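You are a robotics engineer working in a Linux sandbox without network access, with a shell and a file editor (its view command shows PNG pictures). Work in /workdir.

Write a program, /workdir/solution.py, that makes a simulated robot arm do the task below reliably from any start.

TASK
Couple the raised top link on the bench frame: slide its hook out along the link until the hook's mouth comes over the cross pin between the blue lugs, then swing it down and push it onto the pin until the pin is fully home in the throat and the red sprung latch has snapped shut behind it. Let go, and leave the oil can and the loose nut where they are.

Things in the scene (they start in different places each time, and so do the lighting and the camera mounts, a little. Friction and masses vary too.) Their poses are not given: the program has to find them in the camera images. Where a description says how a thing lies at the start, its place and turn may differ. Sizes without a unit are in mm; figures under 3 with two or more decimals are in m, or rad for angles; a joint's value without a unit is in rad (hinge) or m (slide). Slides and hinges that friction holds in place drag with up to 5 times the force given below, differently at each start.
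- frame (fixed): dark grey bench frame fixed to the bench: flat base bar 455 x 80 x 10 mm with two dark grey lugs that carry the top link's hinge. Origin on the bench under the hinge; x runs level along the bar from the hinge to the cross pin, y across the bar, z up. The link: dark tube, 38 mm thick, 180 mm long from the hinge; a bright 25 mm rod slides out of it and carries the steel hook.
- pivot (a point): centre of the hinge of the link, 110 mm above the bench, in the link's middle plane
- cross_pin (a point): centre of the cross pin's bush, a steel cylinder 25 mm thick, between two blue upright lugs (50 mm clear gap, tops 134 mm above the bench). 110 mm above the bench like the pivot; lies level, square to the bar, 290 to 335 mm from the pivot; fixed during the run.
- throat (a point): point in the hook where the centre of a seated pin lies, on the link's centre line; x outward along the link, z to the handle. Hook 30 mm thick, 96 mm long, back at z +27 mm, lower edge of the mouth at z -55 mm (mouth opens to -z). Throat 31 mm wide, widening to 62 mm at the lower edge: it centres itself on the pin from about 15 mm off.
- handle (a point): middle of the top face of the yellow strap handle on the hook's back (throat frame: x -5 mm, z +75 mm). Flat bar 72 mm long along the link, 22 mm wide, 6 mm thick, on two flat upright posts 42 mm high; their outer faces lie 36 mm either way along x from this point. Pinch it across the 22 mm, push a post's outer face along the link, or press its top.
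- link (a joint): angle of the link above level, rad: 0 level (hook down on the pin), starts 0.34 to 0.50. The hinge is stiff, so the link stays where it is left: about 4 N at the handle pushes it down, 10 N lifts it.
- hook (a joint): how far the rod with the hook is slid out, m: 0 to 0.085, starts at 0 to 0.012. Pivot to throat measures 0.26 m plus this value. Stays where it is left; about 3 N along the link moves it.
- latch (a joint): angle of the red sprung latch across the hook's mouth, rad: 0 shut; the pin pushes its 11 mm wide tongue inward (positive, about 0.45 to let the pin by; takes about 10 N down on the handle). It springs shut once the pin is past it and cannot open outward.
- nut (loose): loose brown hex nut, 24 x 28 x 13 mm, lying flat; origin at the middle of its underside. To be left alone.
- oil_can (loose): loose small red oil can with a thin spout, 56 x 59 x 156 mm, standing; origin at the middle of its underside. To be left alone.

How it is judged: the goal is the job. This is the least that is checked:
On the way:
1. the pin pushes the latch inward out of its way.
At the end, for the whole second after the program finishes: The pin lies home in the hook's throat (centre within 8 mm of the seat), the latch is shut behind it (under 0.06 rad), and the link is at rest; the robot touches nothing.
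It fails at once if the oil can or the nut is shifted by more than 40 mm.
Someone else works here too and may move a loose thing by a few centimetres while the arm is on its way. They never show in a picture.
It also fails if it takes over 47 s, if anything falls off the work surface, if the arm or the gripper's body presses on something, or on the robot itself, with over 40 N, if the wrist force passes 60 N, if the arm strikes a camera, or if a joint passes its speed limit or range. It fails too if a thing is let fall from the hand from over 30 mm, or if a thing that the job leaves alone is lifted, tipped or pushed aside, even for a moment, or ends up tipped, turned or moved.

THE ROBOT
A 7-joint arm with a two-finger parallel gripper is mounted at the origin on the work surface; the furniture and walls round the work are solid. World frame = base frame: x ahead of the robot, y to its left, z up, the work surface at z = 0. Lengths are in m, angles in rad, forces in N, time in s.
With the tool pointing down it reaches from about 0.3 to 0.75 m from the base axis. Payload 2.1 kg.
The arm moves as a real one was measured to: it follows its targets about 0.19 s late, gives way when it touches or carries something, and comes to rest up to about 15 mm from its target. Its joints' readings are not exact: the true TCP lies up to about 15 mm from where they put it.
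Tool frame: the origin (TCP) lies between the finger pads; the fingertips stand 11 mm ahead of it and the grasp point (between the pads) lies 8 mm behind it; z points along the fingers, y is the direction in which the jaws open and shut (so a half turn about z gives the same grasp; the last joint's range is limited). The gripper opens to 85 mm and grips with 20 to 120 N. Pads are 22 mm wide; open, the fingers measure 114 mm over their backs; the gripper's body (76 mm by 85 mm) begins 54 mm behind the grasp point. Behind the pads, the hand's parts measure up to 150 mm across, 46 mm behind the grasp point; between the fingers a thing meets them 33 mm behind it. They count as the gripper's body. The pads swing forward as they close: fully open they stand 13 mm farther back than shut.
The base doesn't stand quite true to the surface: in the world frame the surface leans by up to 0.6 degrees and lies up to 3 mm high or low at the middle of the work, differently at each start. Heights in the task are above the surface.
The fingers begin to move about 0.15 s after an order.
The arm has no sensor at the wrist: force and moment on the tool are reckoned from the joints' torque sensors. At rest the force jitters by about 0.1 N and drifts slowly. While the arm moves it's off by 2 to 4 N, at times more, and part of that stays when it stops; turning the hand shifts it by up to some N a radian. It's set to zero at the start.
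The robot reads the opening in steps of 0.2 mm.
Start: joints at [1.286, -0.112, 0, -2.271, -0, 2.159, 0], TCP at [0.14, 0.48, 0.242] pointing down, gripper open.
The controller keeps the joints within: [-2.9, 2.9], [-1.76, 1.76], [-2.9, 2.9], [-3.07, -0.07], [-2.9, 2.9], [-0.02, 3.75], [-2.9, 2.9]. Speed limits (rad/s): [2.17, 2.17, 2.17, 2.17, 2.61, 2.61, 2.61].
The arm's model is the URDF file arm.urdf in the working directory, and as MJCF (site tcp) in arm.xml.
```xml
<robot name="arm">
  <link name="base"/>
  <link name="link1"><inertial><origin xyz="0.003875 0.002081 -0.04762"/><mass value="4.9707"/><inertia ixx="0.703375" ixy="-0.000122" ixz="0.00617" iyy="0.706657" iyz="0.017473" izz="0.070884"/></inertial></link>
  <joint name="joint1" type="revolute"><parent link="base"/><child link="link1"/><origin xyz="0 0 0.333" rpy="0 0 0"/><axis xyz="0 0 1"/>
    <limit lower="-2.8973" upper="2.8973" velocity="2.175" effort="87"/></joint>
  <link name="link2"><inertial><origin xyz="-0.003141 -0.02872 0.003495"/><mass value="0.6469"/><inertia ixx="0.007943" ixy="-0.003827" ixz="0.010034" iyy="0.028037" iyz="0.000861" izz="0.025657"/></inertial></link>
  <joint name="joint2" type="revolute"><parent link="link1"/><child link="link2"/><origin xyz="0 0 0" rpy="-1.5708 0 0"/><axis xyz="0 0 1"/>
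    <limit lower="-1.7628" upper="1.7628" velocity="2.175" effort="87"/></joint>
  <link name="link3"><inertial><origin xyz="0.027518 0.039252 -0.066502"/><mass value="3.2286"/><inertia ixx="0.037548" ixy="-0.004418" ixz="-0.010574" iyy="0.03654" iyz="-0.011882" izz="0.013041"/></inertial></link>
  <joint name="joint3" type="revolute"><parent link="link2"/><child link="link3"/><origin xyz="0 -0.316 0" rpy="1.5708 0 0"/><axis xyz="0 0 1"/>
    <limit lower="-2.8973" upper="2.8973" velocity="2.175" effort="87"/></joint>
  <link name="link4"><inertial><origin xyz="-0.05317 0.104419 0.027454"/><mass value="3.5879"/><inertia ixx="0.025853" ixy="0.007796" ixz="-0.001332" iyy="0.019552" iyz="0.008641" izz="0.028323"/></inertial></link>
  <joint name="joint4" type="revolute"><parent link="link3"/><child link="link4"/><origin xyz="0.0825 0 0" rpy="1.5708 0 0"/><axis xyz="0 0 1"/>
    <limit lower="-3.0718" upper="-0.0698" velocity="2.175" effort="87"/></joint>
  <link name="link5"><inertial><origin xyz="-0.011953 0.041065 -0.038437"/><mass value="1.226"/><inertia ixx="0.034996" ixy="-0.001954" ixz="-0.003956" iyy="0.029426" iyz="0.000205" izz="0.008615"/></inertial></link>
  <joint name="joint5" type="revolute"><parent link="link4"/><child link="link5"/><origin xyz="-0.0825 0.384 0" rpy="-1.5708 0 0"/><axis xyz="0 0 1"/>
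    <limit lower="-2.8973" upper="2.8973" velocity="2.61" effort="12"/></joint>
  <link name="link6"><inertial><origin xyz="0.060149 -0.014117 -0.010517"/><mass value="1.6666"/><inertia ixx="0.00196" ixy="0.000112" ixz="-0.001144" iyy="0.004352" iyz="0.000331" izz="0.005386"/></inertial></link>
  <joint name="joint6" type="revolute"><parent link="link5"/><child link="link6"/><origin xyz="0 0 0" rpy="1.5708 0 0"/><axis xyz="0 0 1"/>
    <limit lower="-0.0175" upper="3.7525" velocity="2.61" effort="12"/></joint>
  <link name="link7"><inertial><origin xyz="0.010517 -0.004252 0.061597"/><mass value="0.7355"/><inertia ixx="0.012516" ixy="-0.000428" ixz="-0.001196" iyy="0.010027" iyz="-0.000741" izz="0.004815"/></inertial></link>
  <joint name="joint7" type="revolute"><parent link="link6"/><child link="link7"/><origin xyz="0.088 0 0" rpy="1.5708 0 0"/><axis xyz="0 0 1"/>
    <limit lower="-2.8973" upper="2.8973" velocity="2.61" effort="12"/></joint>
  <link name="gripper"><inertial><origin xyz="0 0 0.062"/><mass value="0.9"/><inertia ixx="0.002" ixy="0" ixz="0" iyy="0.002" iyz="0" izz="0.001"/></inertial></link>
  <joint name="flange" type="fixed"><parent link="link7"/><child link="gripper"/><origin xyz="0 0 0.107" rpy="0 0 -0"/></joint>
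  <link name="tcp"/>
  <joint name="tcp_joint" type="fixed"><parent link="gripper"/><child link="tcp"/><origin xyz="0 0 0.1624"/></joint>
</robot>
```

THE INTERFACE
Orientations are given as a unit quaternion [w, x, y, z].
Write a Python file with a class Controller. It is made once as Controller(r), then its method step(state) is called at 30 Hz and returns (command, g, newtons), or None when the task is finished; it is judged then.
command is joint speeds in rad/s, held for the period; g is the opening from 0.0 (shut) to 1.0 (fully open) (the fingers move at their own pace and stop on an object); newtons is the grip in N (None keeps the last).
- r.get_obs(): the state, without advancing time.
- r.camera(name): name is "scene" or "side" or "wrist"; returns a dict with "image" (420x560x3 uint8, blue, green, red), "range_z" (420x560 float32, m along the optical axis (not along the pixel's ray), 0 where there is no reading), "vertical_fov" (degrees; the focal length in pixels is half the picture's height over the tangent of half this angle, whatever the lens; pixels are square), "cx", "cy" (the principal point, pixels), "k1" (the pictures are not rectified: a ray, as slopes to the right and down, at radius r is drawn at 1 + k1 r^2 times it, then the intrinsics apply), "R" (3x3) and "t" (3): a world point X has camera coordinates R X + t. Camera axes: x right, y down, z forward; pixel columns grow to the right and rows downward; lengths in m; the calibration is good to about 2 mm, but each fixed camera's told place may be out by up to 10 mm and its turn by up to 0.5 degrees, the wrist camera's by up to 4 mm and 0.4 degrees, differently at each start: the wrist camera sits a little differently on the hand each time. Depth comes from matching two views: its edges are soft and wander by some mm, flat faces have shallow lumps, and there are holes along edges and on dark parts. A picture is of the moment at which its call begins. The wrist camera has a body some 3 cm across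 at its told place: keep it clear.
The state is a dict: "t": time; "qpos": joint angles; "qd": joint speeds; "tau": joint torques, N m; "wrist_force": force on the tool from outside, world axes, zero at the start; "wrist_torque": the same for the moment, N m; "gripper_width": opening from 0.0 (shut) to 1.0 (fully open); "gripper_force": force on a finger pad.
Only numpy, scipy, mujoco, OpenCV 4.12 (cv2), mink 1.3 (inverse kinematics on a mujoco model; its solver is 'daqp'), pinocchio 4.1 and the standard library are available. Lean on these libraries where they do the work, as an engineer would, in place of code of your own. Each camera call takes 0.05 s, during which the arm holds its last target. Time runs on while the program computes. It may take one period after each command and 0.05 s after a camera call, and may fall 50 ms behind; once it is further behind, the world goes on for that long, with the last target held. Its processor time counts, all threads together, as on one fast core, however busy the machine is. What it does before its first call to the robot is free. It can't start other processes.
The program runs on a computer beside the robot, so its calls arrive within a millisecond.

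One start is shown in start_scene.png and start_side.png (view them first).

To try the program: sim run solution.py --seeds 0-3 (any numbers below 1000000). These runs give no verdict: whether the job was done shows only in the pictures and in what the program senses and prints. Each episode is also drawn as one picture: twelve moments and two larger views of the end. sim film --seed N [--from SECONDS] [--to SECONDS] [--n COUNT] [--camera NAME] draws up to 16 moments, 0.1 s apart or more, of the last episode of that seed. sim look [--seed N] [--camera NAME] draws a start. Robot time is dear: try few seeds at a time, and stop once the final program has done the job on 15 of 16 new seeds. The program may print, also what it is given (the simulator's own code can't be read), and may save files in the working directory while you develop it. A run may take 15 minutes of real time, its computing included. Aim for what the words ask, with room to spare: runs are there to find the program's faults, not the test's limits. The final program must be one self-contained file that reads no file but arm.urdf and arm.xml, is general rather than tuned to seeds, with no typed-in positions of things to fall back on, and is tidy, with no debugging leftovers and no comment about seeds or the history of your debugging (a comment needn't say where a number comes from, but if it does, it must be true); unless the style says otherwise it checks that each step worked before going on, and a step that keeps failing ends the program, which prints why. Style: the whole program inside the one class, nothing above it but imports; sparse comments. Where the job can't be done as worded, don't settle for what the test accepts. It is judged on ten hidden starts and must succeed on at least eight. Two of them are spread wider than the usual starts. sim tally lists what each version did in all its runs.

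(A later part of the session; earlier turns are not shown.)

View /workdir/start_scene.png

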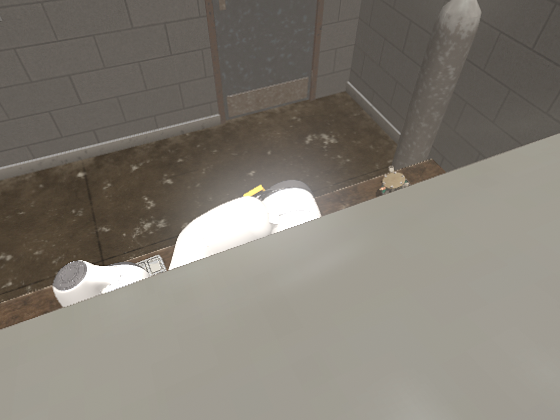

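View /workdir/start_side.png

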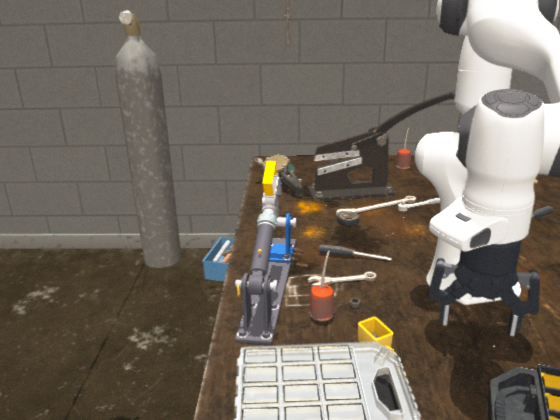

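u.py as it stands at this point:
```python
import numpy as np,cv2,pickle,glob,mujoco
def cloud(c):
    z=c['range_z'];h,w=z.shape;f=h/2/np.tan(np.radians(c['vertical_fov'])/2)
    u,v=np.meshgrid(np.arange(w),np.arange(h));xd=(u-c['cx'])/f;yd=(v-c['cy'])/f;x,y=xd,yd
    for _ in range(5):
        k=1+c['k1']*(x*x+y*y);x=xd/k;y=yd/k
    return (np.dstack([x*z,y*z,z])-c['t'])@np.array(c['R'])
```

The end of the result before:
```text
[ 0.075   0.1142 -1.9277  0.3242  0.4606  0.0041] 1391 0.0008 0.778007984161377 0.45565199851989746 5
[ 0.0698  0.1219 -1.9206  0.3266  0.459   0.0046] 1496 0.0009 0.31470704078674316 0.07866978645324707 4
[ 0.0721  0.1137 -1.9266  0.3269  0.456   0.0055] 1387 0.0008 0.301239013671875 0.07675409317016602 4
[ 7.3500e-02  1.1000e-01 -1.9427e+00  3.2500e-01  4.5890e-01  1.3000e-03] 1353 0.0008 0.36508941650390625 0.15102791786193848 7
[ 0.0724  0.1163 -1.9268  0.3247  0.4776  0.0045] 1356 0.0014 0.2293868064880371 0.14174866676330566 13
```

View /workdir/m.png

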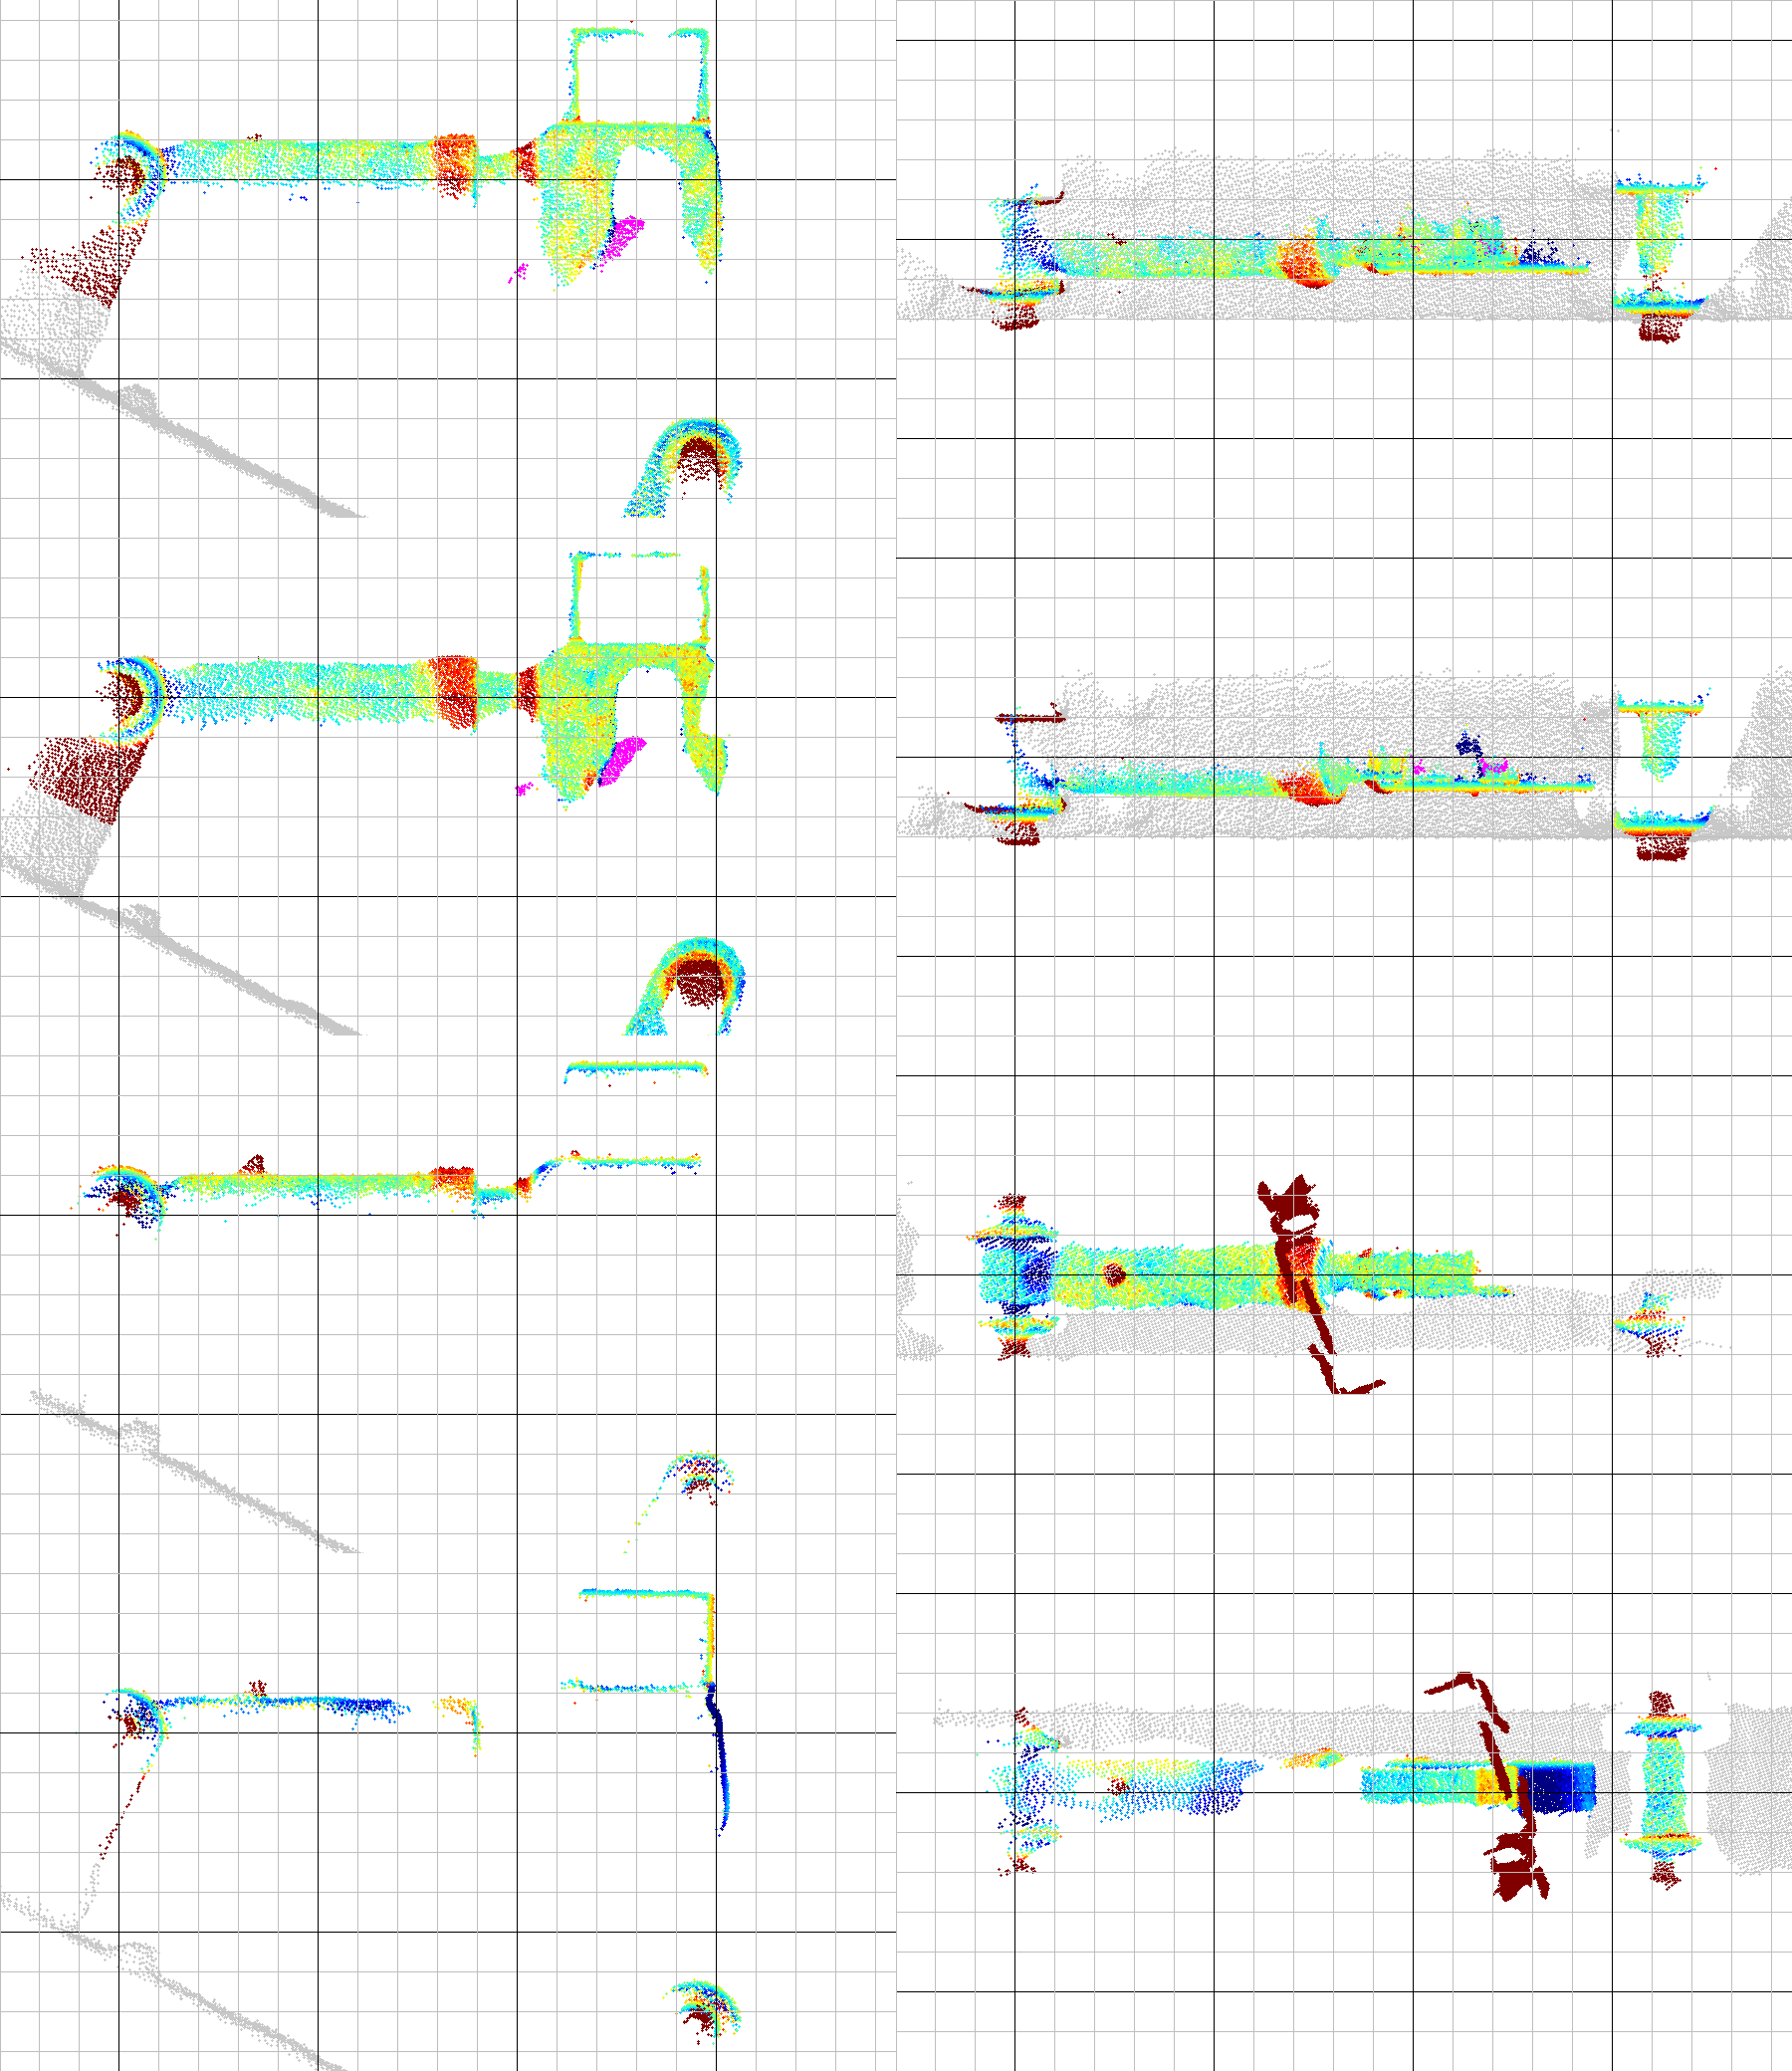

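```bash
cd /workdir; python -c "
from u import *
np.set_printoptions(linewidth=200,precision=3,suppress=True)
_,V,L=pickle.load(open(sorted(glob.glob('d/v_*'))[0],'rb'))
q=np.array([l[0]['qpos'] for l in L]);qd=np.array([l[0]['qd'] for l in L]);c=np.array([l[1] for l in L]);t=np.array([l[0]['t'] for l in L])
for j in range(7):
    k=abs(qd[:,j])>.02;A=np.c_[qd[k,j],np.sign(qd[k,j])];w=np.linalg.lstsq(A,(c-q)[k,j],rcond=None)[0];print(j,w,np.std(A@w-(c-q)[k,j]))
for i in range(0,330,6):print(round(t[i],2),(c-q)[i],qd[i],L[i][0]['wrist_force'].round(1))
"
```

```text
0 [0.216 0.008] 0.017462312092902818
1 [0.297 0.009] 0.02118113529301965
2 [-0.303  0.018] 0.011443936859696682
3 [0.241 0.026] 0.02196881574948026
4 [0.206 0.026] 0.014529434318837527
5 [0.201 0.028] 0.016588363543603546
6 [0.227 0.021] 0.0304324499094654
0.0 [-0. -0. -0.  0. -0. -0. -0.] [-0.001 -0.    -0.001  0.     0.001  0.002  0.   ] [0. 0. 0.]
0.25 [-0.001 -0.012  0.     0.022  0.    -0.035 -0.001] [ 0.001  0.001  0.001  0.     0.     0.001 -0.001] [-0.1 -0.3  0. ]
0.45 [-0.004 -0.052 -0.     0.087 -0.    -0.139 -0.004] [-0.    -0.05   0.     0.176  0.001 -0.253  0.001] [-1.4 -0.9 -3.6]
0.65 [-0.006 -0.075 -0.     0.114 -0.    -0.186 -0.008] [-0.016 -0.243 -0.     0.454 -0.    -0.681 -0.   ] [-0.5  1.7 -1.4]
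0.85 [-0.005 -0.049 -0.     0.079 -0.    -0.132 -0.01 ] [-0.018 -0.312 -0.001  0.426  0.001 -0.679 -0.001] [ 1.4  0.4 -0.6]
1.05 [-0.003 -0.003 -0.     0.028 -0.    -0.046 -0.011] [-0.005 -0.168 -0.001  0.159  0.001 -0.291  0.001] [-0.4  0.3 -1.1]
1.25 [-0.003  0.01  -0.     0.017 -0.    -0.022 -0.011] [ 0.     0.01   0.     0.002  0.002 -0.025 -0.   ] [ 0.4  0.1 -1. ]
1.45 [-0.003  0.009 -0.     0.017 -0.    -0.02  -0.011] [ 0.     0.004  0.     0.     0.    -0.001  0.   ] [-0.1  1.4 -0.4]
1.65 [-0.003  0.008 -0.     0.017 -0.    -0.02  -0.011] [ 0.001 -0.    -0.    -0.001  0.001 -0.001 -0.   ] [ 0.1  1.6 -0.4]
1.85 [-0.003  0.008 -0.     0.017 -0.    -0.02  -0.011] [ 0.001  0.001  0.001  0.001 -0.001 -0.     0.001] [ 0.3  1.7 -0.6]
2.05 [-0.003  0.008 -0.     0.017 -0.    -0.02  -0.011] [-0.001 -0.001  0.     0.     0.001 -0.001 -0.   ] [ 0.2  1.6 -0.7]
2.25 [-0.015  0.004 -0.     0.012  0.002 -0.017 -0.016] [-0.007 -0.     0.001  0.001  0.001 -0.    -0.   ] [-0.5  1.8 -0.7]
2.45 [-0.064 -0.018 -0.002 -0.011  0.011 -0.003 -0.038] [-0.128 -0.    -0.001  0.001 -0.    -0.001 -0.001] [-2.4  1.7 -0.7]
2.65 [-0.135 -0.063 -0.004 -0.058  0.031  0.027 -0.073] [-0.412 -0.034 -0.016 -0.025  0.001 -0.    -0.14 ] [-3.   1.6 -2.1]
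2.85 [-0.208 -0.11  -0.002 -0.11   0.054  0.066 -0.101] [-0.749 -0.196 -0.056 -0.191  0.091  0.114 -0.306] [-1.9  0.8 -0.9]
3.05 [-0.265 -0.145  0.004 -0.149  0.065  0.087 -0.117] [-1.056 -0.328 -0.071 -0.347  0.16   0.23  -0.436] [ 2.3  0.7 -2.6]
3.25 [-0.299 -0.168  0.012 -0.172  0.071  0.099 -0.124] [-1.269 -0.425 -0.073 -0.453  0.195  0.294 -0.514] [1.4 1.5 0.4]
3.45 [-0.305 -0.176  0.018 -0.178  0.072  0.102 -0.122] [-1.358 -0.488 -0.061 -0.52   0.211  0.32  -0.539] [2.  1.  2.1]
3.65 [-0.281 -0.167  0.021 -0.167  0.068  0.096 -0.111] [-1.316 -0.504 -0.036 -0.533  0.205  0.314 -0.507] [2.  0.5 0.4]
3.85 [-0.23  -0.142  0.019 -0.141  0.06   0.084 -0.092] [-1.149 -0.466 -0.006 -0.489  0.181  0.279 -0.427] [ 1.9 -3.3  2. ]
4.05 [-0.161 -0.107  0.016 -0.104  0.049  0.066 -0.069] [-0.872 -0.376 -0.    -0.39   0.137  0.218 -0.317] [ 2.1 -1.3 -0.1]
4.25 [-0.089 -0.069  0.014 -0.066  0.038  0.047 -0.044] [-0.54  -0.255 -0.001 -0.261  0.086  0.138 -0.192] [ 4.3 -2.7  1.6]
4.45 [-0.032 -0.038  0.014 -0.034  0.028  0.031 -0.026] [-0.224 -0.135  0.001 -0.129  0.038  0.064 -0.071] [ 3.  -3.8  0.5]
4.65 [-0.01  -0.021  0.013 -0.019  0.025  0.023 -0.02 ] [-0.022 -0.04   0.011 -0.037  0.008  0.022 -0.001] [ 1.2 -3.   0.8]
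4.85 [-0.01  -0.018  0.011 -0.016  0.023  0.021 -0.02 ] [ 0.     0.     0.008 -0.003  0.002  0.005  0.   ] [ 1.7 -3.   0.8]
5.05 [-0.01  -0.018  0.01  -0.015  0.023  0.02  -0.02 ] [-0.     0.001 -0.001  0.001 -0.    -0.001  0.   ] [ 1.5 -2.7  0.6]
5.25 [-0.01  -0.018  0.01  -0.015  0.023  0.02  -0.02 ] [-0.     0.001 -0.001 -0.    -0.     0.    -0.001] [ 1.2 -3.1  0.6]
5.45 [-0.01  -0.018  0.01  -0.015  0.023  0.02  -0.02 ] [-0.     0.     0.001 -0.001  0.     0.    -0.001] [ 1.4 -2.9  0.7]
5.75 [-0.012 -0.017  0.01  -0.017  0.027  0.021 -0.025] [ 0.001  0.001 -0.    -0.001 -0.001 -0.001 -0.   ] [ 1.4 -3.   0.6]
5.95 [-0.033 -0.008  0.013 -0.03   0.062  0.036 -0.074] [-0.015 -0.     0.    -0.029  0.074  0.031 -0.07 ] [ 2.6 -3.7  0.5]
6.15 [-0.07   0.012  0.019 -0.05   0.118  0.061 -0.153] [-0.154  0.006  0.013 -0.137  0.311  0.121 -0.385] [ 3.4 -1.4  2.8]
6.35 [-0.095  0.032  0.024 -0.062  0.162  0.08  -0.213] [-0.317  0.097  0.036 -0.227  0.559  0.238 -0.728] [ 3.  -2.1  3.2]
6.55 [-0.097  0.035  0.026 -0.063  0.17   0.082 -0.223] [-0.399  0.161  0.05  -0.264  0.681  0.295 -0.905] [ 1.  -2.   2.4]
6.75 [-0.074  0.026  0.024 -0.05   0.139  0.068 -0.18 ] [-0.369  0.153  0.044 -0.24   0.616  0.266 -0.831] [ 1.3 -2.1  2.6]
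6.95 [-0.039  0.011  0.019 -0.028  0.084  0.044 -0.103] [-0.241  0.099  0.033 -0.158  0.395  0.17  -0.54 ] [ 0.4 -4.   2.6]
7.15 [-0.011 -0.     0.015 -0.009  0.039  0.024 -0.04 ] [-0.081  0.029  0.019 -0.054  0.135  0.059 -0.184] [ 1.3 -3.1  3.4]
7.35 [-0.005 -0.002  0.013 -0.005  0.027  0.019 -0.026] [-0.001  0.001  0.011  0.     0.014  0.011 -0.007] [ 3.3 -2.8  1.5]
7.55 [-0.005 -0.002  0.011 -0.005  0.026  0.018 -0.026] [ 0.     0.     0.001  0.001  0.002 -0.    -0.001] [ 3.9 -2.7  1.3]
7.75 [-0.005 -0.002  0.011 -0.005  0.026  0.017 -0.026] [ 0.001 -0.    -0.     0.    -0.     0.     0.   ] [ 4.1 -2.5  1. ]
7.95 [-0.005 -0.002  0.011 -0.005  0.026  0.017 -0.026] [-0.    -0.    -0.001 -0.    -0.002  0.     0.001] [ 4.3 -2.5  1.1]
8.15 [-0.005 -0.002  0.011 -0.005  0.026  0.017 -0.026] [-0.    -0.001 -0.    -0.001 -0.    -0.    -0.001] [ 4.3 -2.4  1.1]
8.45 [-0.001  0.002  0.011  0.011  0.008  0.003 -0.006] [ 0.001 -0.     0.003 -0.    -0.001 -0.001 -0.001] [ 4.2 -2.5  1.4]
8.65 [ 0.015  0.022  0.009  0.076 -0.067 -0.055  0.073] [ 0.     0.     0.046  0.061  0.001  0.001 -0.   ] [ 1.6 -2.9  1.6]
8.85 [ 0.038  0.052  0.004  0.151 -0.152 -0.118  0.172] [ 0.07   0.044  0.026  0.384 -0.469 -0.37   0.464] [ 0.6 -2.7  0.8]
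9.05 [ 0.046  0.074  0.002  0.187 -0.185 -0.145  0.207] [ 0.16   0.131  0.025  0.621 -0.717 -0.542  0.77 ] [-0.  -3.2 -0.7]
9.25 [ 0.041  0.076 -0.     0.178 -0.173 -0.139  0.191] [ 0.163  0.188  0.02   0.67  -0.75  -0.563  0.801] [ 2.5 -3.2  1.2]
9.45 [ 0.03   0.061 -0.002  0.13  -0.122 -0.103  0.136] [ 0.119  0.181  0.012  0.544 -0.582 -0.445  0.619] [ 2.8 -2.9  0.9]
9.65 [ 0.018  0.036 -0.002  0.068 -0.06  -0.054  0.069] [ 0.056  0.124  0.002  0.302 -0.293 -0.235  0.316] [ 1.5 -4.8  0.9]
9.85 [ 0.013  0.018 -0.002  0.032 -0.028 -0.028  0.034] [ 0.004  0.059  0.001  0.079 -0.059 -0.052  0.064] [ 3.6 -2.4  1.7]
10.05 [ 0.013  0.011 -0.002  0.025 -0.023 -0.024  0.029] [ 0.     0.018 -0.     0.005 -0.007 -0.003  0.008] [ 0.9 -2.8  1.2]
10.25 [ 0.013  0.01  -0.002  0.025 -0.023 -0.023  0.028] [-0.    -0.002 -0.001  0.002 -0.    -0.002  0.002] [ 2.4 -2.4  1.6]
10.45 [ 0.013  0.01  -0.002  0.025 -0.023 -0.023  0.028] [-0.    -0.001 -0.     0.002  0.    -0.003 -0.001] [ 2.5 -2.3  1.5]
10.65 [ 0.013  0.01  -0.002  0.025 -0.023 -0.023  0.028] [ 0.001 -0.     0.     0.     0.    -0.    -0.001] [ 2.6 -2.2  1.6]
10.95 [ 0.013  0.011 -0.002  0.026 -0.023 -0.024  0.033] [ 0.    -0.001  0.001  0.001 -0.001  0.001  0.001] [ 2.5 -2.2  1.5]
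11.15 [ 0.022  0.025 -0.002  0.04  -0.03  -0.03   0.088] [ 0.007  0.009  0.002  0.014 -0.011 -0.016  0.111] [ 1.4 -2.9  0.3]
```

```bash
cd /workdir; cat > solution.py <<'E'
from collections import deque

import cv2
import mink
import mujoco
import numpy as np
from scipy.optimize import least_squares
from scipy.spatial.transform import Rotation


class Controller:
    """Finds the top link, pinches its handle, slides the hook out and presses it onto the pin."""

    DT = 1 / 30
    LAST_RETRY = 28.0
    AXIS_HEIGHT = 0.110
    THROAT = 0.260
    HANDLE_OUT, HANDLE_UP = -0.005, 0.075
    PINCH_DEPTH = 0.005
    GRIP = 100.0
    MAX_PUSH = 46.0
    JOINT_PLAY = np.array([0.009, 0.011, 0.008, 0.019, 0.021, 0.021, 0.019])
    OTHER, YELLOW, BLUE, RED = range(4)

    class Failure(Exception):
        pass

    def __init__(self, r):
        self.robot = r
        self.model = mujoco.MjModel.from_xml_path("arm.xml")
        self.arm = mink.Configuration(self.model)
        self.reach = mink.FrameTask("tcp", "site", 1.0, 0.3)
        self.posture = mink.PostureTask(self.model, [0, 0, 0.02, 0, 0, 0, 0])
        self.posture.set_target(np.zeros(7))
        self.limits = [mink.ConfigurationLimit(self.model, min_distance_from_limits=0.08)]
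        self.opening = 1.0
        self.play = np.zeros(7)
        self.trim = np.zeros(7)
        self.program = self.run()

    def step(self, state):
        self.state = state
        try:
            return next(self.program, None)
        except self.Failure as why:
            print(f"giving up: {why}")
            return None

    # The job

    def run(self):
        self.q_ref = self.state["qpos"].copy()
        self.q_sent = self.q_ref.copy()
        self.find_link()
        place, axes = self.tool(self.q_ref)
        yield from self.move(self.solve(place + [0, 0, 0.12], axes), 0.9, rest=0)
        yield from self.inspect()
        self.latch_shut = self.latch_tail()
        for _ in range(3):
            if (yield from self.take_handle()):
                yield from self.couple()
            yield from self.let_go()
            yield from self.inspect()
            fault = self.fault()
            if not fault:
                print("coupled")
                return
            print(fault)
            if self.state["t"] > self.LAST_RETRY:
                break
        raise self.Failure(fault)

    def inspect(self):
        """Measure the whole mechanism from above and from the robot's side of it."""
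        side = np.sign(self.pivot @ self.axes[:, 1])
        middle = self.pivot + self.axes @ [0.21, 0, 0.05]
        for tilt in (0.55, 0.45, 0.35, 0.25):
            axes = self.axes @ self.turn("z", side * np.pi / 2) @ self.turn("y", -tilt) @ self.turn("x", np.pi)
            q = self.solve(middle + axes @ [0.035, 0, -0.25], axes)
            if q[3] > -2.8:
                break
        yield from self.move(q)
        yield from self.measure()

    def take_handle(self):
        options = []
        for self.facing in (0, np.pi):
            options.append(self.solve(*self.hand_pose(self.angle, self.slide, lift=0.07)))
        best = int(abs(options[1][6]) < abs(options[0][6]))
        self.facing = best * np.pi
        yield from self.move(options[best])
        yield from self.measure(keep_shape=True)
        yield from self.move(self.solve(*self.hand_pose(self.angle, self.slide)), 1.0, rest=0)
        if not (yield from self.settle()):
            print("the hand did not reach the handle")
            return False
        self.force_zero = self.state["wrist_force"].copy()
        self.lead = np.array([self.slide, 0.0, self.angle])
        self.pitch = self.angle
        self.opening = 0.0
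        for tick in range(60):
            yield self.guide([0, 0, 0], [50, 3, 50])
            if tick > 15 and self.state["gripper_force"] > 0.5 * self.GRIP:
                break
        yield from self.hold(0.2)
        if not self.holding():
            print("the pinch missed the handle")
            return False
        place = self.in_frame(self.tool(self.state["qpos"])[0])
        self.pinch = place @ self.turn("y", -self.angle) - [self.slide, 0, 0]
        return True

    def couple(self):
        goal = self.span - self.THROAT
        if self.angle * self.span > 0.02 and not (yield from self.slide_out(goal)):
            print("the hook did not slide over the pin")
        elif not (yield from self.press_home(goal)):
            print("the hook did not go home")
        for tick in range(60):
            yield self.guide([0, 0, 0], [1, 1, 1])
            if tick > 8 and np.abs(self.link_force()).max() < 4:
                break
        self.slide, self.angle = self.link_state()

    def slide_out(self, goal):
        clear = max(self.angle, 0.30)
        for _ in range(150):
            slide, angle = self.link_state()
            if not self.holding():
                break
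            if abs(goal - slide) < 0.002:
                return True
            outward = np.clip(2.5 * (goal - slide) + 0.004 * np.sign(goal - slide), -0.05, 0.05)
            upward = np.clip(2 * (clear - angle) * self.span, -0.05, 0.05)
            yield self.guide([outward if angle > 0.26 else 0, 0, upward], [35, 3, 40])
        return False

    def press_home(self, goal):
        heights, drags = deque(maxlen=12), [0.0]
        for _ in range(270):
            slide, angle = self.link_state()
            height, push = angle * self.span, -self.link_force()[2]
            if not self.holding():
                break
            heights.append(height)
            stalled = len(heights) == heights.maxlen and heights[0] - height < 0.001
            if height > 0.06 and not stalled:
                drags.append(push)
            firm = min(np.percentile(drags, 75) + 20, self.MAX_PUSH - 3)
            if stalled and push > (firm if height < 0.006 else self.MAX_PUSH - 2):
                return height < 0.010
            # Once the pin is in the mouth, the mouth steers the hook.
            free = height > 0.045
            outward = np.clip(2 * (goal - slide), -0.03, 0.03) if free else 0
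            yield self.guide([outward, 0, -0.05 if free else -0.03], [25 if free else 4, 3, self.MAX_PUSH])
        return False

    def let_go(self):
        self.opening = 1.0
        for tick in range(45):
            yield self.drive(self.q_ref)
            if self.state["gripper_width"] > 0.8:
                break
        else:
            raise self.Failure("the gripper did not open")
        place, axes = self.tool(self.q_ref)
        yield from self.move(self.solve(place - 0.09 * axes[:, 2], axes), 0.9, rest=0)

    def fault(self):
        throat = (self.THROAT + self.slide) * np.array([np.cos(self.angle), np.sin(self.angle)])
        gap = np.linalg.norm(throat - [self.span, 0])
        tail = self.latch_tail()
        print("gap", throat - [self.span, 0], self.latch_shut, tail)
        if gap > 0.006:
            return f"the pin is {gap * 1000:.0f} mm from its seat"
        return None

    # The hand on the link

    def in_frame(self, points):
        return (points - self.pivot) @ self.axes

    def hand_pose(self, angle, slide, aside=0.0, lift=0.0, pitch=None):
        """Tool pose that pinches the handle when the link stands at this angle and slide."""
        local = [self.THROAT + slide + self.HANDLE_OUT, aside, self.HANDLE_UP - 0.003 - self.PINCH_DEPTH + lift]
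        place = self.pivot + self.axes @ self.turn("y", -angle) @ local
        axes = self.axes @ self.turn("y", -(angle if pitch is None else pitch))
        return place, axes @ self.turn("z", self.facing) @ self.turn("x", np.pi)

    def link_state(self):
        """Slide and angle of the link, from where the hand that holds it is."""
        x, _, z = self.in_frame(self.tool(self.state["qpos"])[0])
        along = np.sqrt(x * x + z * z - self.pinch[2] ** 2)
        return along - self.pinch[0], np.arctan2(z, x) - np.arctan2(self.pinch[2], along)

    def link_force(self):
        return (self.state["wrist_force"] - self.force_zero) @ self.axes @ self.turn("y", -self.pitch)

    def holding(self):
        return 0.016 < self.state["gripper_width"] * 0.085 < 0.028

    def guide(self, speed, max_force):
        """Lead the hand along, across and round the link, yielding where a force reaches its cap."""
        force = self.link_force()
        speed = np.clip(speed, 0.002 * (force - max_force), 0.002 * (force + max_force))
        self.lead += speed * self.DT / [1, 1, self.span]
        if hasattr(self, "pinch"):
            self.pitch += 0.3 * (self.link_state()[1] - self.pitch)
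        slide, aside, angle = self.lead
        return self.drive(self.solve(*self.hand_pose(angle, slide, aside, pitch=self.pitch), rounds=2))

    # Arm motion

    @staticmethod
    def turn(axis, angle):
        return Rotation.from_rotvec(np.eye(3)["xyz".index(axis)] * angle).as_matrix()

    def tool(self, q):
        self.arm.update(q)
        pose = self.arm.get_transform_frame_to_world("tcp", "site")
        return pose.translation().copy(), pose.rotation().as_matrix()

    def solve(self, place, axes, rounds=25):
        self.arm.update(self.q_ref)
        self.reach.set_target(mink.SE3.from_rotation_and_translation(mink.SO3.from_matrix(axes), place))
        for _ in range(rounds):
            dq = mink.solve_ik(self.arm, [self.reach, self.posture], 1.0, "daqp", 1e-4, limits=self.limits)
            self.arm.integrate_inplace(dq, min(1.0, 0.4 / (np.abs(dq).max() + 1e-9)))
        return self.arm.q.copy()

    def drive(self, q_ref):
        """Command for one period; each joint's target runs ahead by what its friction takes up."""
        self.play = np.clip(self.play + 2 * (q_ref - self.q_ref), -self.JOINT_PLAY, self.JOINT_PLAY)
        self.q_ref = q_ref
        speed = np.clip((q_ref + self.play + self.trim - self.q_sent) / self.DT, -1.7, 1.7)
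        self.q_sent = self.q_sent + speed * self.DT
        return speed, self.opening, self.GRIP

    def hold(self, seconds):
        for _ in range(round(seconds / self.DT)):
            yield self.drive(self.q_ref)

    def move(self, q, seconds=1.2, rest=0.5):
        start = self.q_ref
        ticks = round(max(seconds, np.abs(q - start).max() / 0.9) / self.DT)
        for tick in range(1, ticks + 1):
            self.trim *= 0.9
            yield self.drive(start + (q - start) * (1 - np.cos(np.pi * tick / ticks)) / 2)
        yield from self.hold(rest)

    def settle(self):
        """Trim the joint targets until the hand rests where it was sent."""
        yield from self.hold(0.3)
        goal = self.tool(self.q_ref)[0]
        for _ in range(40):
            miss = np.linalg.norm(self.tool(self.state["qpos"])[0] - goal)
            if miss < 0.002:
                break
            self.trim = np.clip(self.trim + 3 * self.DT * (self.q_ref - self.state["qpos"]), -0.03, 0.03)
            yield self.drive(self.q_ref)
        return miss < 0.008

    # Perception

    def look(self, name):
        """Keep one picture's world points, less the soft depth edges, and their colour classes."""
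        cam = self.robot.camera(name)
        depth = cam["range_z"]
        focal = depth.shape[0] / 2 / np.tan(np.radians(cam["vertical_fov"]) / 2)
        hue, sat, val = cv2.split(cv2.cvtColor(cam["image"], cv2.COLOR_BGR2HSV))
        colour = np.select([(hue > 16) & (hue < 36) & (sat > 110) & (val > 90),
                            (hue > 98) & (hue < 122) & (sat > 110) & (val > 40),
                            ((hue < 6) | (hue > 172)) & (sat > 140) & (val > 50)],
                           [self.YELLOW, self.BLUE, self.RED], self.OTHER)
        jump = cv2.morphologyEx(cv2.medianBlur(depth, 3), cv2.MORPH_GRADIENT, np.ones((3, 3)))
        rows, cols = np.nonzero((depth > 0.05) & (depth < 2.0) & (jump < (9 if name == "wrist" else 20) * depth / focal))
        drawn = np.c_[cols - cam["cx"], rows - cam["cy"]] / focal
        rays = drawn
        for _ in range(2):
            rays = drawn / (1 + cam["k1"] * (rays[:, :1] ** 2 + rays[:, 1:] ** 2))
        self.points = (np.c_[rays, np.ones(len(rays))] * depth[rows, cols, None] - cam["t"]) @ cam["R"]
        self.colour = colour[rows, cols]

    def find_link(self):
        """Rough pose from a fixed camera: the raised yellow handle, and the tube that leads to it."""
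        for name in ("side", "scene", "side"):
            self.look(name)
            near = np.linalg.norm(self.points[:, :2], axis=1) < 0.9
            points, colour = self.points[near], self.colour[near]
            yellow = points[(colour == self.YELLOW) & (abs(points[:, 2] - 0.27) < 0.08)]
            if len(yellow) < 15:
                continue
            yellow = yellow[np.linalg.norm(yellow - np.median(yellow, axis=0), axis=1) < 0.06]
            if len(yellow) < 15:
                continue
            handle = np.median(yellow, axis=0)
            points = points[(points[:, 2] > 0.08) & (np.linalg.norm(points - handle, axis=1) < 0.32)]
            points = points[::len(points) // 1500 + 1]
            best = 0.03 * len(points)
            found = False
            for angle in (0.32, 0.42, 0.52):
                for yaw in np.arange(-np.pi, np.pi, 0.06):
                    link = self.turn("z", yaw) @ self.turn("y", -angle)
                    pivot = handle - link @ [self.THROAT - 0.01, 0, 0.055]
                    along, aside, up = ((points - pivot) @ link).T
                    score = np.sum((np.hypot(aside, up) < 0.025) & (abs(along - 0.09) < 0.09))
                    if score > best:
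                        best, found = score, True
                        self.pivot, self.axes = np.r_[pivot[:2], self.AXIS_HEIGHT], self.turn("z", yaw)
                        self.span, self.angle, self.slide = 0.312, angle, 0.006
            if found:
                return
        raise self.Failure("the link was not found in the fixed cameras")

    def measure(self, keep_shape=False):
        for _ in range(3):
            self.look("wrist")
            if self.fit(keep_shape):
                return
            yield from self.hold(0.2)
        raise self.Failure("the wrist camera's picture does not match the mechanism")

    def level(self):
        """Pivot and frame axes, laid onto the bench's plane as this picture shows it."""
        low = self.in_frame(self.points[::11]) + [0, 0, self.AXIS_HEIGHT]
        low = low[(abs(low[:, 2]) < 0.04) & (np.hypot(low[:, 0] - 0.17, low[:, 1]) < 0.4) & (abs(low[:, 1]) > 0.05)]
        if len(low) < 300:
            return self.pivot, self.axes
        terms = np.c_[low[:, :2], np.ones(len(low))]
        keep = np.ones(len(low), bool)
        for band in (0.02, 0.01, 0.006, 0.004, 0.003, 0.003, 0.003):
            plane = np.linalg.lstsq(terms[keep], low[keep, 2], rcond=None)[0]
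            keep = abs(terms @ plane - low[:, 2]) < band
        return (self.pivot + plane[2] * self.axes[:, 2],
                self.axes @ Rotation.from_rotvec([plane[1], -plane[0], 0]).as_matrix())

    def fit(self, keep_shape):
        """Fit the frame's place and turn, the pin's distance and the link's angle and slide."""
        pivot, axes = self.level()
        points = (self.points - pivot) @ axes
        place, hand = self.tool(self.state["qpos"])
        keep = (points[:, 2] > -0.03) & (abs(points[:, 1]) < 0.12) & (abs(points[:, 0] - 0.17) < 0.28)
        keep[keep] = (self.points[keep] - place) @ hand[:, 2] > 0.02
        points, colour = points[keep], self.colour[keep]
        guess = start = np.array([0, 0, 0, self.span, self.angle, self.slide])
        prior = np.array([0, 0, 0, 1, 0.3, 1]) * (30 if keep_shape else 0.1)

        def misfit(v, picked):
            local = (points[picked] - [v[0], v[1], 0]) @ self.turn("z", v[2])
            return self.distance(local, colour[picked], *v[3:])

        for gate, scale, count in ((0.07, 0.015, 500), (0.025, 0.005, 700), (0.008, 0.002, 1800)):
            picked = np.flatnonzero(abs(misfit(guess, slice(None))) < gate)
            if len(picked) < 300:
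                return False
            picked = picked[::len(picked) // count + 1]
            guess = least_squares(
                lambda v: np.r_[scale * np.arcsinh(misfit(v, picked) / scale), prior * (v - start)],
                guess, x_scale=[1, 1, 4, 1, 4, 1], ftol=1e-3, max_nfev=15).x
        close = abs(misfit(guess, slice(None))) < 0.003
        print("fit", guess.round(4), close.mean().round(2), np.bincount(colour[close], minlength=3), np.bincount(colour, minlength=3))
        for part in [self.OTHER, self.YELLOW] + [self.BLUE] * (not keep_shape):
            if np.sum(close & (colour == part)) < max(40, 0.4 * np.sum(colour == part)):
                return False
        self.pivot = pivot + axes @ [guess[0], guess[1], 0]
        self.axes = axes @ self.turn("z", guess[2])
        self.span, self.angle, self.slide = guess[3:]
        return True

    @staticmethod
    def solid(*gaps):
        """Signed distance to the intersection of slabs and discs, given the distance to each."""
        gaps = np.array(gaps)
        return np.sqrt((np.maximum(gaps, 0) ** 2).sum(0)) + np.minimum(gaps.max(0), 0)

    def distance(self, points, colour, span, angle, slide):
        """Signed distance from points in the frame's axes to the mechanism's parts of their colour."""
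        x, y, z = points[:, 0], abs(points[:, 1]), points[:, 2]
        along = x * np.cos(angle) + z * np.sin(angle)
        up = z * np.cos(angle) - x * np.sin(angle)
        out = along - self.THROAT - slide
        radial = np.hypot(y, up)
        middle = abs(out - self.HANDLE_OUT)
        handle = np.minimum(self.solid(middle - 0.036, y - 0.011, abs(up - 0.072) - 0.003),
                            self.solid(abs(middle - 0.033) - 0.003, y - 0.011, abs(up - 0.048) - 0.021))
        lugs = self.solid(np.hypot(x - span, np.maximum(z, 0)) - 0.024, abs(y - 0.030) - 0.005)
        nose = np.minimum(0.031 + 0.25 * (0.027 - up), 0.037 - 0.08 * up)
        pin = self.solid(np.hypot(x - span, z) - 0.0125, y - 0.050)
        hinge_pin = self.solid(np.hypot(x, z) - 0.011, y - 0.044)
        hinge_boss = self.solid(np.hypot(x, z) - 0.020, y - 0.020)
        hinge_lugs = self.solid(np.hypot(x, np.maximum(z, 0)) - 0.023, abs(y - 0.024) - 0.004)
        tube = self.solid(radial - 0.019, abs(along - 0.09) - 0.09)
        collar = self.solid(radial - 0.023, abs(along - 0.169) - 0.011)
        rod = self.solid(radial - 0.0125, 0.18 - along, out + 0.05)
        hook = self.solid(np.maximum(out - nose, -0.054 - out), y - 0.015, abs(up + 0.014) - 0.041)
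        steel = np.min([pin, hinge_pin, hinge_boss, hinge_lugs, tube, collar, rod, hook], axis=0)
        return np.select([colour == self.YELLOW, colour == self.BLUE], [handle, lugs], steel)

    def latch_tail(self):
        red = self.in_frame(self.points[self.colour == self.RED]) @ self.turn("y", -self.angle)
        red -= [self.THROAT + self.slide, 0, 0]
        red = red[(abs(red[:, 0] + 0.06) < 0.025) & (abs(red[:, 1]) < 0.015) & (abs(red[:, 2] + 0.05) < 0.03)]
        return len(red), np.median(red, axis=0).round(4) if len(red) else None
E
cat > mkdev.py <<'E'
src=open('solution.py').read().replace('class Controller','class Base')
src+='''
import pickle,os,time
np.set_printoptions(linewidth=200,precision=4,suppress=True)
class Controller(Base):
    def __init__(s,r):
        s.pics=[];s.log=[]
        class W:
            def camera(_,n):
                c=r.camera(n);s.pics.append((n,c,s.state));return c
        super().__init__(W())
    def step(s,st):
        o=super().step(st)
        g=s.program;names=[]
        while g is not None and getattr(g,'gi_frame',None): names.append(g.gi_code.co_name);g=g.gi_yieldfrom
        e=dict(st=st,ph='/'.join(names[1:]),q_ref=s.q_ref.copy())
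        if len(names)>1 and names[1]=='couple':
            p,R=s.tool(st['qpos']);z=R[:,2]@s.axes
            e.update(ls=s.link_state(),F=s.link_force(),lead=s.lead.copy(),span=s.span,pitch=np.arctan2(z[0],-z[2]),y=s.in_frame(p)[1])
        s.log.append(e)
        if o is None: pickle.dump((s.pics,s.log),open(f'd/r_{time.time():.2f}.pkl','wb'))
        return o
    def find_link(s):
        super().find_link();print('rough',s.pivot,np.arctan2(s.axes[1,0],s.axes[0,0]).round(3),s.angle)
    def measure(s,*a,**k):
        yield from super().measure(*a,**k);print('  t',round(s.state['t'],1),s.pivot,np.arctan2(s.axes[1,0],s.axes[0,0]).round(3),s.axes[:2,2],s.q_ref.round(2))
'''
open('dev.py','w').write(src)
E
cat > lg.py <<'E'
from u import *
import sys
np.set_printoptions(linewidth=200,precision=1,suppress=True)
P,L=pickle.load(open(sorted(glob.glob('d/r_*'))[int(sys.argv[1])],'rb'))
ph=None
for i,e in enumerate(L):
    st=e['st']
    if e['ph']!=ph or ('ls' in e and i%6==0):
        ph=e['ph'];x=''
        if 'ls' in e: x=f"ds {1e3*(e['ls'][0]-e['span']+.26):.1f} h {1e3*e['ls'][1]*e['span']:.1f} y {e['y']*1e3:.1f} F {e['F']} lead {1e3*(e['lead']-[e['ls'][0],0,e['ls'][1]])*[1,1,e['span']]} dp {e['pitch']-e['ls'][1]:.3f}"
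        print(f"{st['t']:.2f} {ph} w {st['gripper_width']*85:.1f} g {st['gripper_force']:.0f}",x or st['wrist_force'])
cv2.imwrite('m.png',np.vstack([np.hstack([p[1]['image'] for p in (P+P)[i:i+2]]) for i in range(0,len(P),2)]))
E
cat > t2.py <<'E'
from u import *
from solution import *
import time
side,V,L=pickle.load(open(sorted(glob.glob('d/v_*'))[0],'rb'))
class R: pass
C=Controller(R())
C.robot.camera=lambda n:side
t=time.time();C.find_link();print(C.pivot,C.axes[:,0],C.angle,time.time()-t)
for c,st,_ in V:
    C.robot.camera=lambda n:c;C.state=st
    t=time.time();C.look('wrist');print(C.fit(False),C.pivot,C.latch_tail(),time.time()-t)
E
OMP_NUM_THREADS=1 python t2.py
```

```text
[ 0.51211609 -0.04139617  0.11      ] [-0.30581691 -0.95209034  0.        ] 0.32 0.513519287109375
fit [ 0.0374  0.016  -0.049   0.325   0.4592  0.0046] 0.94 [8403  844 1202] [8765  857 1259  203]
True [ 0.51587165 -0.08187393  0.11806439] (22, array([-0.0627, -0.0048, -0.0454])) 0.6740450859069824
fit [-0.0055 -0.0064  0.0053  0.3268  0.4561  0.0046] 0.94 [9928  677 1852] [10398   680  1955   285]
True [ 0.51183668 -0.07465386  0.11262581] (24, array([-0.0618, -0.0058, -0.0456])) 0.26328420639038086
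fit [ 0.0076  0.004  -0.0033  0.3264  0.4564  0.0059] 0.95 [6161 1163  699] [6473 1173  720  119]
True [ 0.51293545 -0.08308059  0.11434646] (2, array([-0.0694, -0.0033, -0.05  ])) 0.12224006652832031
fit [0.003  0.0006 0.0092 0.3271 0.4568 0.0013] 0.93 [4761 1464  143] [5224 1486  149]
True [ 0.51240205 -0.08603061  0.11732275] (0, None) 0.19899582862854004
fit [-4.600e-03 -1.000e-04 -1.340e-02  3.246e-01  4.586e-01  5.100e-03] 0.95 [3295 1656  367] [3540 1677  395]
True [ 0.51391332 -0.08169542  0.11588098] (0, None) 0.36538147926330566
```

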